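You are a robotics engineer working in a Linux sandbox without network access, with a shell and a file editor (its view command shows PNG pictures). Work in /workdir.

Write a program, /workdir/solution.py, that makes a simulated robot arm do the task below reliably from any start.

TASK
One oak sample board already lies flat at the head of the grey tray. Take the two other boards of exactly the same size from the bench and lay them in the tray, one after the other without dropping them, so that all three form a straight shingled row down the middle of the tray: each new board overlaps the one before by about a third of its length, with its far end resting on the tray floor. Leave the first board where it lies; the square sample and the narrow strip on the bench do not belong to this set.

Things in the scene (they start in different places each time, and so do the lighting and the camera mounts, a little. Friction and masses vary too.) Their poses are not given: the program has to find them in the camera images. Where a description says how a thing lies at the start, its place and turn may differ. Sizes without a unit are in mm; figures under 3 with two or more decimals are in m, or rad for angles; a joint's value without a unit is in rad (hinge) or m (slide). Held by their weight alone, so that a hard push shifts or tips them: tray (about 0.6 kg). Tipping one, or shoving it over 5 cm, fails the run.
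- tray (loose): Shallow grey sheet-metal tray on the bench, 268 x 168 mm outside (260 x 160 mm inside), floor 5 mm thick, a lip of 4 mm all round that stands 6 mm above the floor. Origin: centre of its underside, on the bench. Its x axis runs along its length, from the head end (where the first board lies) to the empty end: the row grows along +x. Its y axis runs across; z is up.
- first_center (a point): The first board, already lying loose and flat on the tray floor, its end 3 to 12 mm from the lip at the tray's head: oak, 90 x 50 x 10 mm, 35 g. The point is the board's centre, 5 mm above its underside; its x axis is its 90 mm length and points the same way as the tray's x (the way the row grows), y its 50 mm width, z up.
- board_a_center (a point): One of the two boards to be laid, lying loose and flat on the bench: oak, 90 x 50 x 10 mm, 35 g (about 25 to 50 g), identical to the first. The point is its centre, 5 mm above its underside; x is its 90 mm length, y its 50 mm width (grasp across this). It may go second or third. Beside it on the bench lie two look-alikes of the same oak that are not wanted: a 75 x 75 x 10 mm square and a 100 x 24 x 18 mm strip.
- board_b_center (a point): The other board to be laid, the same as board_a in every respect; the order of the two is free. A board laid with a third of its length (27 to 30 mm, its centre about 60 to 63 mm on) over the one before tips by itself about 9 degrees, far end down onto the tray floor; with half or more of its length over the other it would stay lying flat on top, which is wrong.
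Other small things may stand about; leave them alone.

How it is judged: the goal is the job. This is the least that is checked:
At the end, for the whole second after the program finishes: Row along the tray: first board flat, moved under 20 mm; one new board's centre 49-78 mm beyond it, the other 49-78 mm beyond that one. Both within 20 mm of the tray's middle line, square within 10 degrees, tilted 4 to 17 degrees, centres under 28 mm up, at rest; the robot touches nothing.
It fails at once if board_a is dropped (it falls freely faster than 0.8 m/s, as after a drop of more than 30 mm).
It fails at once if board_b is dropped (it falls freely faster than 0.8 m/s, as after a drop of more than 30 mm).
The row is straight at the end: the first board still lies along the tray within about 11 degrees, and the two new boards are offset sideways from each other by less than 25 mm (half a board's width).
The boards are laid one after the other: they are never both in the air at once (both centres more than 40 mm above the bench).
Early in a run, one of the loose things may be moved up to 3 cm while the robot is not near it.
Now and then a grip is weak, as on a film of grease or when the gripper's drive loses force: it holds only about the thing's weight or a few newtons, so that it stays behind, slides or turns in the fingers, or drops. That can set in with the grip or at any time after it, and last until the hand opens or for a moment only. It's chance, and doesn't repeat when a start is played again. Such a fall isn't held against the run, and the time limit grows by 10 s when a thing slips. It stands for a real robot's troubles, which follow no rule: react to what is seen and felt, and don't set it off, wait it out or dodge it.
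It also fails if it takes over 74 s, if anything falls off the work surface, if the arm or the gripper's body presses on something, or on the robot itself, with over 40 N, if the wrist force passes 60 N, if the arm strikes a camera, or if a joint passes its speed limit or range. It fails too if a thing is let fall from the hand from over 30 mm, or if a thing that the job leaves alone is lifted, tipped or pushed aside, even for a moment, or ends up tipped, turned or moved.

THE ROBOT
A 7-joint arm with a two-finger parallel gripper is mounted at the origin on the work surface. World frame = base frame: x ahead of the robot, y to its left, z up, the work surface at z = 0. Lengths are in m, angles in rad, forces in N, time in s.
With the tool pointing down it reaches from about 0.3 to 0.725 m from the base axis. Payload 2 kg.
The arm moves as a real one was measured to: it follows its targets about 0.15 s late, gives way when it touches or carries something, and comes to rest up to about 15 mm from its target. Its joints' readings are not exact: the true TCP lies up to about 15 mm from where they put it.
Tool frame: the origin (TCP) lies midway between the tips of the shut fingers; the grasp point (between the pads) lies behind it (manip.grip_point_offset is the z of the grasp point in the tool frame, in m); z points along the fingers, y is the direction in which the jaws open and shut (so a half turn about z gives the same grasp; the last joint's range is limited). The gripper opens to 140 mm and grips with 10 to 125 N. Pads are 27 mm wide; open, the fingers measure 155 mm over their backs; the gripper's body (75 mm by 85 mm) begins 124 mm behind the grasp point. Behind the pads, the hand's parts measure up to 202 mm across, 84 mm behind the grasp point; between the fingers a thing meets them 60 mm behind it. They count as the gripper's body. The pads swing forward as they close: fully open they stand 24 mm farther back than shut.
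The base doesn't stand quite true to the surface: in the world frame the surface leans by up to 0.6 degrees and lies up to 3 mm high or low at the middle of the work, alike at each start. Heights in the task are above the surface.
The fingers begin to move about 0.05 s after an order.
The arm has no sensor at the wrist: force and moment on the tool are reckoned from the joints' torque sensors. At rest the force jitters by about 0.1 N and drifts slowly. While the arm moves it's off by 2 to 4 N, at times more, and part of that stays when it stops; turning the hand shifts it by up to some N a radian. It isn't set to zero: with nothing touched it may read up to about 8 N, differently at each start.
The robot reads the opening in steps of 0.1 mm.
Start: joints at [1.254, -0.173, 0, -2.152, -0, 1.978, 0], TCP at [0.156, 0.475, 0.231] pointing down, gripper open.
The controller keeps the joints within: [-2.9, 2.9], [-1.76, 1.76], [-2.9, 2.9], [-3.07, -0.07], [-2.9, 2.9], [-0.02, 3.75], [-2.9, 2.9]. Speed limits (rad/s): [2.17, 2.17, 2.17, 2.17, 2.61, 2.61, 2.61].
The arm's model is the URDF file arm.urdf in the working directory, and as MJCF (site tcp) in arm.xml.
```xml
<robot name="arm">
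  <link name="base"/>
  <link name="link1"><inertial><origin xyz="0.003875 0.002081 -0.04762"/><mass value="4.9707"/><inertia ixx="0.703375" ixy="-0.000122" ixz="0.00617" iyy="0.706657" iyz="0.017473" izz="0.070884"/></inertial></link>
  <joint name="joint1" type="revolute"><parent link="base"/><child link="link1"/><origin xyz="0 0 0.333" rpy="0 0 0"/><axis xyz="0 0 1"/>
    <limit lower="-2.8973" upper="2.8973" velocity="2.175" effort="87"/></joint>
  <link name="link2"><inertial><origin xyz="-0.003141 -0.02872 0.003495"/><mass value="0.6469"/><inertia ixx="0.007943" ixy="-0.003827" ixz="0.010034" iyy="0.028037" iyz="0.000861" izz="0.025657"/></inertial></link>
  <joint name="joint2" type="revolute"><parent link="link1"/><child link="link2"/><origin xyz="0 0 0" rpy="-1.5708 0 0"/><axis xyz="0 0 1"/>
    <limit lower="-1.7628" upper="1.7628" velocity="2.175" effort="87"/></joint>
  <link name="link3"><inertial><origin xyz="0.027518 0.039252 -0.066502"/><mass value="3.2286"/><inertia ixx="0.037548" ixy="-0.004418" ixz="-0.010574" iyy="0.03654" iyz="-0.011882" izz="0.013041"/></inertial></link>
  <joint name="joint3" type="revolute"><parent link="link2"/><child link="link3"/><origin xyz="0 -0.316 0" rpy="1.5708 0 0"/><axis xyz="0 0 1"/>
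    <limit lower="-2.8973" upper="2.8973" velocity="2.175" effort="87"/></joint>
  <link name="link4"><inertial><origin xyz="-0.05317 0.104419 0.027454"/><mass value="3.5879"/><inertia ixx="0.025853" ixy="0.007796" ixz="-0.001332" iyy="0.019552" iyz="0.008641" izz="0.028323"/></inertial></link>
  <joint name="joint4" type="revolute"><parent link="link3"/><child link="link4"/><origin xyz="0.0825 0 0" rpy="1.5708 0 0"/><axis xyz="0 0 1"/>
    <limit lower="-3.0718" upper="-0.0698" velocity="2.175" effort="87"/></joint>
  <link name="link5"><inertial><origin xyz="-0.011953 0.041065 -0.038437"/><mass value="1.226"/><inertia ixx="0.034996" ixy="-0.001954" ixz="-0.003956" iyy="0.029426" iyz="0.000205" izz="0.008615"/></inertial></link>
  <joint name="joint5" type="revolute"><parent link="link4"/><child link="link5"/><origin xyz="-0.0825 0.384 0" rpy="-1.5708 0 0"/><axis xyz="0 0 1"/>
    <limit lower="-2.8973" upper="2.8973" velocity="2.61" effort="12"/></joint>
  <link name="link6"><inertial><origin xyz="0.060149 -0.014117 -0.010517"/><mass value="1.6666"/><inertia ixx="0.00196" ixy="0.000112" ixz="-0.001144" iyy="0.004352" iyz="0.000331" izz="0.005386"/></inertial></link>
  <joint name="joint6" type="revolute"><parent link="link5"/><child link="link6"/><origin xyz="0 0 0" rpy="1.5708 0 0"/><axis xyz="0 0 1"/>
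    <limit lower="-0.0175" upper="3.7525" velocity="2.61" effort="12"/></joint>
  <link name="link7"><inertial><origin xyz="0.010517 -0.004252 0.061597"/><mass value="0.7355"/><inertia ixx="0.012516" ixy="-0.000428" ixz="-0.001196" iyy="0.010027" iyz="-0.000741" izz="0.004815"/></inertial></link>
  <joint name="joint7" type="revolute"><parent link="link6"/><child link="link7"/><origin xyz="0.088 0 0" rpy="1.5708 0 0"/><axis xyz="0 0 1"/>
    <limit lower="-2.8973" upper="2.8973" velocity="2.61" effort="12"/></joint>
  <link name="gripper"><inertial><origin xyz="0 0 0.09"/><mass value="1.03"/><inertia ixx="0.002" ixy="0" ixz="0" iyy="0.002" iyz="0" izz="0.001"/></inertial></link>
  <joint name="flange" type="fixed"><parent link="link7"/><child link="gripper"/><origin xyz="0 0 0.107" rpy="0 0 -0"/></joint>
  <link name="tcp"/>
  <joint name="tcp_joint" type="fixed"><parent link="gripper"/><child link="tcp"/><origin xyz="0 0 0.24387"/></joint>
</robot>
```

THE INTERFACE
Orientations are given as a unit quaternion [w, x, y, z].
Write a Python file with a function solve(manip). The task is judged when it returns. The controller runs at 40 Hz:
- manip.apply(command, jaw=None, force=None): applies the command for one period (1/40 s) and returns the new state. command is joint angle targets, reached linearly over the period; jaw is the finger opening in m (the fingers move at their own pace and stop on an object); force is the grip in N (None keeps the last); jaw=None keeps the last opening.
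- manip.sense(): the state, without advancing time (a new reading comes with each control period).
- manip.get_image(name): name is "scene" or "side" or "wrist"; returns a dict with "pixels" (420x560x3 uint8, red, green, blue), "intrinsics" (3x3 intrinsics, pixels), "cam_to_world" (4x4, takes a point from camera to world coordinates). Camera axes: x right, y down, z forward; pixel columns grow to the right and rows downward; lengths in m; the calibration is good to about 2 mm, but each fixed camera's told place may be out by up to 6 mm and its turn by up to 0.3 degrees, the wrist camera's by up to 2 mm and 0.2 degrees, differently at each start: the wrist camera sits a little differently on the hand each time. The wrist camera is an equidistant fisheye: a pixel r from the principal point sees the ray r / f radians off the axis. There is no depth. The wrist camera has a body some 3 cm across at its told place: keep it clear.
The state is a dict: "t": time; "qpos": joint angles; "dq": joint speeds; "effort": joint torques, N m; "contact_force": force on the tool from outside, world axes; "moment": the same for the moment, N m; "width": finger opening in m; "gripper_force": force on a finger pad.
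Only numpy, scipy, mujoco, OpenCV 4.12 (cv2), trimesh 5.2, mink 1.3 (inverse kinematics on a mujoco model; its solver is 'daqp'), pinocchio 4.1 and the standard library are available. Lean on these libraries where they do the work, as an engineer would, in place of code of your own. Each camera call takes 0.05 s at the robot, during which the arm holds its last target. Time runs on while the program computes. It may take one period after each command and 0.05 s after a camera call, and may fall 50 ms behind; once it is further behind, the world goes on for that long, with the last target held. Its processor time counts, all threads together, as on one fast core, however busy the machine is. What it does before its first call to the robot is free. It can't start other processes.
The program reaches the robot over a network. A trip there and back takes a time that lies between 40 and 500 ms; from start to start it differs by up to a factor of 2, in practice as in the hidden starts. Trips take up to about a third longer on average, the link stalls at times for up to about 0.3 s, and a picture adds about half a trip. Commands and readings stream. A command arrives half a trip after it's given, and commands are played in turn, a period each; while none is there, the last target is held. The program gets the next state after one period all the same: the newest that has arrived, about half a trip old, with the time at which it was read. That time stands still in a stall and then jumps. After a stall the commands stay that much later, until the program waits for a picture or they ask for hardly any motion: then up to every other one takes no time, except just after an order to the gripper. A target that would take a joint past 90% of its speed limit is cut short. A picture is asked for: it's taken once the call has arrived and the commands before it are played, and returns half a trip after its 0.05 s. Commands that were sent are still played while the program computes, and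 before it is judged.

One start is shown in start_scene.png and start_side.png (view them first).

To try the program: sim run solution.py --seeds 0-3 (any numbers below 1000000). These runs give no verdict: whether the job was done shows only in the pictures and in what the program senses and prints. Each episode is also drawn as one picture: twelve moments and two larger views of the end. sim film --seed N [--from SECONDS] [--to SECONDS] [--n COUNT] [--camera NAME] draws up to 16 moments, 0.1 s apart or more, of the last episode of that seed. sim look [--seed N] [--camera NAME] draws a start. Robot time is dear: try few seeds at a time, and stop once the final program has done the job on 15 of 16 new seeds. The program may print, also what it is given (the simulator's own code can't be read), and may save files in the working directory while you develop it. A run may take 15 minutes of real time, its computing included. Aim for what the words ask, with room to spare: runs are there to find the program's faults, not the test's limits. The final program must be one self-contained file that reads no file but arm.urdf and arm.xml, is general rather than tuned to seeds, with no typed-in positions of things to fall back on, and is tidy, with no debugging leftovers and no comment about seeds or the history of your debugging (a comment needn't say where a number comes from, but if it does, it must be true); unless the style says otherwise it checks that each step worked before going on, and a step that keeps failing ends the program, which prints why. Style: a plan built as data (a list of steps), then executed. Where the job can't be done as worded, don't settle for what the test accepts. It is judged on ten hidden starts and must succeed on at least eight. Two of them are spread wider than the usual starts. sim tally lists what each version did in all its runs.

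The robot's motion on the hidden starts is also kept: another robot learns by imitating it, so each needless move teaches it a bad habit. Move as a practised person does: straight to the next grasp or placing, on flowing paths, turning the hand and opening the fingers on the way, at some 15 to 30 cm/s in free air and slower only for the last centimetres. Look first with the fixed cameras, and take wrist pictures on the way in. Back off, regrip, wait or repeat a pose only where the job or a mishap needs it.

```bash
cd /workdir; ls -la; cat arm.xml; sim --help; nproc
```

View /workdir/start_scene.png

View /workdir/start_side.png

```text
total 708
drwxr-xr-x  3 agent agent   4096 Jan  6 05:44 .
drwxr-xr-x 23 root  root    4096 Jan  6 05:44 ..
-rw-r--r--  1 agent agent   3564 Jan  1  1970 arm.urdf
-rw-r--r--  1 agent agent   2537 Jan  1  1970 arm.xml
drwxr-xr-x  2 agent agent   4096 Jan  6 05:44 pics
-rw-r--r--  1 agent agent 363139 Jan  1  1970 start_scene.png
-rw-r--r--  1 agent agent 339935 Jan  1  1970 start_side.png
<mujoco model="arm">
  <compiler angle="radian" eulerseq="XYZ"/>
  <worldbody>
    <body name="link1" pos="0 0 0.333" euler="0 0 0">
      <joint name="joint1" axis="0 0 1" range="-2.8973 2.8973" armature="0.135"/>
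      <inertial pos="0.003875 0.002081 -0.04762" mass="4.9707" fullinertia="0.703375 0.706657 0.070884 -0.000122 0.00617 0.017473"/>
      <body name="link2" pos="0 0 0" euler="-1.5708 0 0">
        <joint name="joint2" axis="0 0 1" range="-1.7628 1.7628" armature="0.271"/>
        <inertial pos="-0.003141 -0.02872 0.003495" mass="0.6469" fullinertia="0.007943 0.028037 0.025657 -0.003827 0.010034 0.000861"/>
        <body name="link3" pos="0 -0.316 0" euler="1.5708 0 0">
          <joint name="joint3" axis="0 0 1" range="-2.8973 2.8973" armature="0.0984"/>
          <inertial pos="0.027518 0.039252 -0.066502" mass="3.2286" fullinertia="0.037548 0.03654 0.013041 -0.004418 -0.010574 -0.011882"/>
          <body name="link4" pos="0.0825 0 0" euler="1.5708 0 0">
            <joint name="joint4" axis="0 0 1" range="-3.0718 -0.0698" armature="0.0771"/>
            <inertial pos="-0.05317 0.104419 0.027454" mass="3.5879" fullinertia="0.025853 0.019552 0.028323 0.007796 -0.001332 0.008641"/>
            <body name="link5" pos="-0.0825 0.384 0" euler="-1.5708 0 0">
              <joint name="joint5" axis="0 0 1" range="-2.8973 2.8973" armature="0.0378"/>
              <inertial pos="-0.011953 0.041065 -0.038437" mass="1.226" fullinertia="0.034996 0.029426 0.008615 -0.001954 -0.003956 0.000205"/>
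              <body name="link6" pos="0 0 0" euler="1.5708 0 0">
                <joint name="joint6" axis="0 0 1" range="-0.0175 3.7525" armature="0.0402"/>
                <inertial pos="0.060149 -0.014117 -0.010517" mass="1.6666" fullinertia="0.00196 0.004352 0.005386 0.000112 -0.001144 0.000331"/>
                <body name="link7" pos="0.088 0 0" euler="1.5708 0 0">
                  <joint name="joint7" axis="0 0 1" range="-2.8973 2.8973" armature="0.0228"/>
                  <inertial pos="0.010517 -0.004252 0.061597" mass="0.7355" fullinertia="0.012516 0.010027 0.004815 -0.000428 -0.001196 -0.000741"/>
                  <body name="gripper" pos="0 0 0.107" euler="0 0 -0">
                    <inertial pos="0 0 0.090" mass="1.03" diaginertia="0.002 0.002 0.001"/>
                    <site name="tcp" pos="0 0 0.24387"/>
                  </body>
                </body>
              </body>
            </body>
          </body>
        </body>
      </body>
    </body>
  </worldbody>
</mujoco>usage: sim [-h] {run,look,film,tally} ...

positional arguments:
  {run,look,film,tally}

options:
  -h, --help            show this help message and exit
4
```

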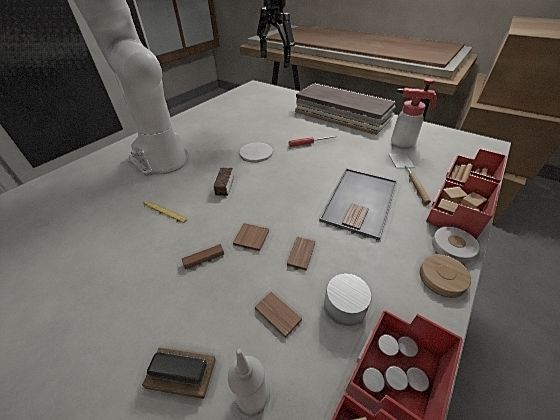

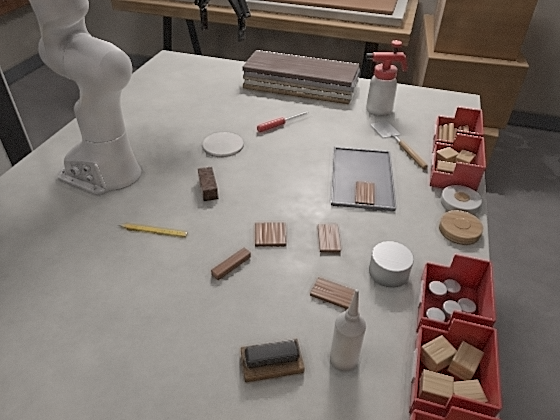

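```bash
cd /workdir; for c in run look film tally; do sim $c --help; done; ls pics; for s in 1 2 3; do sim look --seed $s; done; sim look --seed 1 --camera wrist; ls pics; python -c "import matplotlib, PIL; print('ok')"
```

```text
usage: sim run [-h] [--seeds SEEDS] [--film] program

positional arguments:
  program

options:
  -h, --help     show this help message and exit
  --seeds SEEDS
  --film
usage: sim look [-h] [--seed SEED] [--camera CAMERA]

options:
  -h, --help       show this help message and exit
  --seed SEED
  --camera CAMERA
usage: sim film [-h] [--seed SEED] [--from START] [--to STOP] [--n N]
                [--camera CAMERA]

options:
  -h, --help       show this help message and exit
  --seed SEED
  --from START
  --to STOP
  --n N
  --camera CAMERA
usage: sim tally [-h] [program]

positional arguments:
  program

options:
  -h, --help  show this help message and exit
picture: /workdir/pics/look_1.png
picture: /workdir/pics/look_2.png
picture: /workdir/pics/look_3.png
picture: /workdir/pics/look_4.png
look_1.png
look_2.png
look_3.png
look_4.png
Traceback (most recent call last):
  File "<string>", line 1, in <module>
    import matplotlib, PIL; print('ok')
    ^^^^^^^^^^^^^^^^^^^^^^
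ModuleNotFoundError: No module named 'matplotlib'
```

View /workdir/pics/look_1.png

View /workdir/pics/look_2.png

View /workdir/pics/look_3.png

View /workdir/pics/look_4.png

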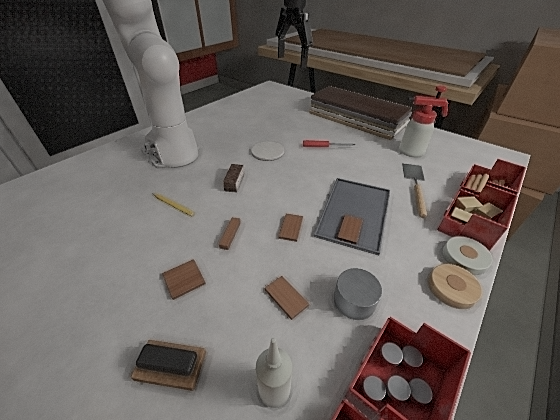

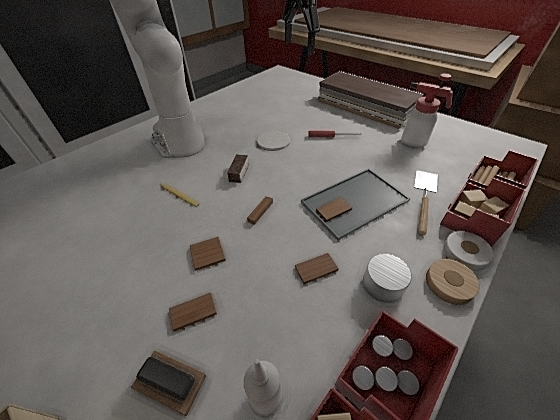

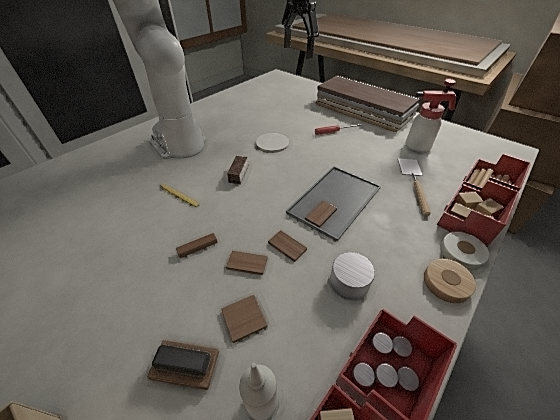

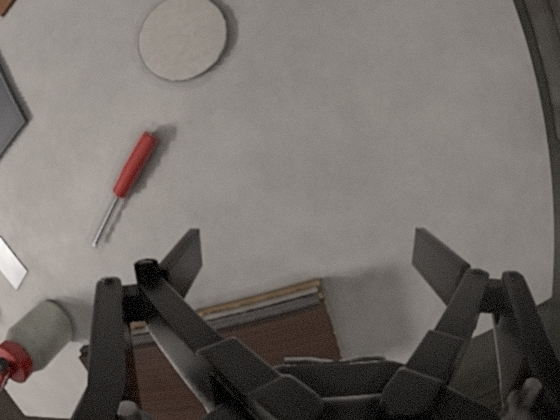

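```bash
cd /workdir; mkdir -p data; cat > probe.py <<'E'
import numpy as np, pickle, time, os
def solve(manip):
    s=manip.sense()
    out={'s':s}
    print([a for a in dir(manip) if not a.startswith('_')], manip.grip_point_offset)
    for n in ('scene','side','wrist'):
        out[n]=manip.get_image(n); print(n, manip.sense()['t'], out[n].keys())
    print(s)
    k=len([f for f in os.listdir('data') if f.startswith('start')])
    pickle.dump(out,open('data/start_%d_%d.pkl'%(k,os.getpid()),'wb'))
    np.set_printoptions(precision=4,suppress=True)
    for n in ('scene','side','wrist'):
        print(n,out[n]['intrinsics'],out[n]['cam_to_world'])
E
time sim run probe.py --seeds 0-1; ls data pics
```

```text
seed 0: ran (1.97 s)
  peaks (forces smoothed over 0.04 s; joint_speed as a share of its limit): {'wrist_N': 0.05, 'joint_speed': 0.0}
  printed:
    ['Unreachable', 'apply', 'get_image', 'grip_point_offset', 'sense'] -0.0188
    scene 0.175 dict_keys(['pixels', 'intrinsics', 'cam_to_world'])
    side 0.3917 dict_keys(['pixels', 'intrinsics', 'cam_to_world'])
    wrist 0.6167 dict_keys(['pixels', 'intrinsics', 'cam_to_world'])
    {'t': 0.0, 'qpos': array([ 1.25398287e+00, -1.70996952e-01,  3.36865039e-05, -2.15163406e+00,
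           -3.04537177e-07,  1.97844775e+00,  3.29176434e-05]), 'dq': array([-3.27354751e-03, -1.30496209e-03, -2.84207399e-03, -4.72841320e-05,
            1.34040442e-03,  4.64228026e-03,  6.36961558e-04]), 'effort': array([  0.83073069, -27.88394631,   0.60926671,  24.72980456,
             1.06088841,   2.23327345,  -0.19106708]), 'contact_force': array([ 2.1659029 ,  1.80059286, -2.86530175]), 'moment': array([ 0.22839256, -0.49773329, -0.14136554]), 'gripper_force': 0.0, 'width': 0.14003900000000002}
    scene [[278.6794   0.     279.405 ]
     [  0.     278.6794 208.3404]
     [  0.       0.       1.    ]] [[ 0.7554  0.4678 -0.4588  0.8445]
     [ 0.6552 -0.5329  0.5354 -0.4328]
     [ 0.0059 -0.7051 -0.7091  0.5806]
     [ 0.      0.      0.      1.    ]]
    side [[461.5343   0.     281.2169]
     [  0.     461.5343 208.8217]
     [  0.       0.       1.    ]] [[ 0.964   0.1774 -0.1982  0.7285]
     [ 0.2658 -0.6158  0.7417 -0.8736]
     [ 0.0095 -0.7676 -0.6408  0.7683]
     [ 0.      0.      0.      1.    ]]
    wrist [[333.8056   0.     285.6138]
     [  0.     333.8056 201.586 ]
     [  0.       0.       1.    ]] [[-0.9502  0.3035  0.0707  0.1476]
     [ 0.3116  0.9253  0.2164  0.3982]
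     [ 0.0003  0.2276 -0.9737  0.4539]
     [ 0.      0.      0.      1.    ]]
seed 1: ran (1.87 s)
  peaks (forces smoothed over 0.04 s; joint_speed as a share of its limit): {'wrist_N': 0.05, 'joint_speed': 0.0}
  printed:
    ['Unreachable', 'apply', 'get_image', 'grip_point_offset', 'sense'] -0.0188
    scene 0.1417 dict_keys(['pixels', 'intrinsics', 'cam_to_world'])
    side 0.35 dict_keys(['pixels', 'intrinsics', 'cam_to_world'])
    wrist 0.5333 dict_keys(['pixels', 'intrinsics', 'cam_to_world'])
    {'t': 0.0, 'qpos': array([ 1.25400406e+00, -1.70977532e-01,  4.13361040e-06, -2.15165516e+00,
            5.68169252e-06,  1.97850380e+00, -8.96814399e-06]), 'dq': array([-0.00282123, -0.00015623,  0.00305932,  0.00262862,  0.00172868,
            0.00229439,  0.00152314]), 'effort': array([  0.4231714 , -26.54577928,   0.26166595,  25.35207724,
             0.66395126,   3.19980366,  -0.18256268]), 'contact_force': array([-0.38449869, -3.40082571, -0.78430004]), 'moment': array([-0.14069201,  0.03385205, -0.12446479]), 'gripper_force': 0.0, 'width': 0.14003900000000002}
    scene [[278.6794   0.     279.405 ]
     [  0.     278.6794 208.3404]
     [  0.       0.       1.    ]] [[ 0.7725  0.4316 -0.4659  0.8473]
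     [ 0.635  -0.5113  0.5791 -0.4539]
     [ 0.0118 -0.7431 -0.669   0.5421]
     [ 0.      0.      0.      1.    ]]
    side [[461.5343   0.     281.2169]
     [  0.     461.5343 208.8217]
     [  0.       0.       1.    ]] [[ 0.9698  0.1436 -0.1973  0.728 ]
     [ 0.2432 -0.6346  0.7336 -0.8594]
     [-0.0199 -0.7594 -0.6503  0.7828]
     [ 0.      0.      0.      1.    ]]
    wrist [[333.8056   0.     285.6138]
     [  0.     333.8056 201.586 ]
     [  0.       0.       1.    ]] [[-0.9502  0.3035  0.0707  0.1476]
     [ 0.3116  0.9253  0.2164  0.3982]
     [ 0.0003  0.2276 -0.9737  0.4539]
     [ 0.      0.      0.      1.    ]]
2 run
data:
start_0_1157.pkl
start_1_1158.pkl

pics:
look_1.png
look_2.png
look_3.png
look_4.png

real	0m3.589s
user	0m0.025s
sys	0m0.000s
```

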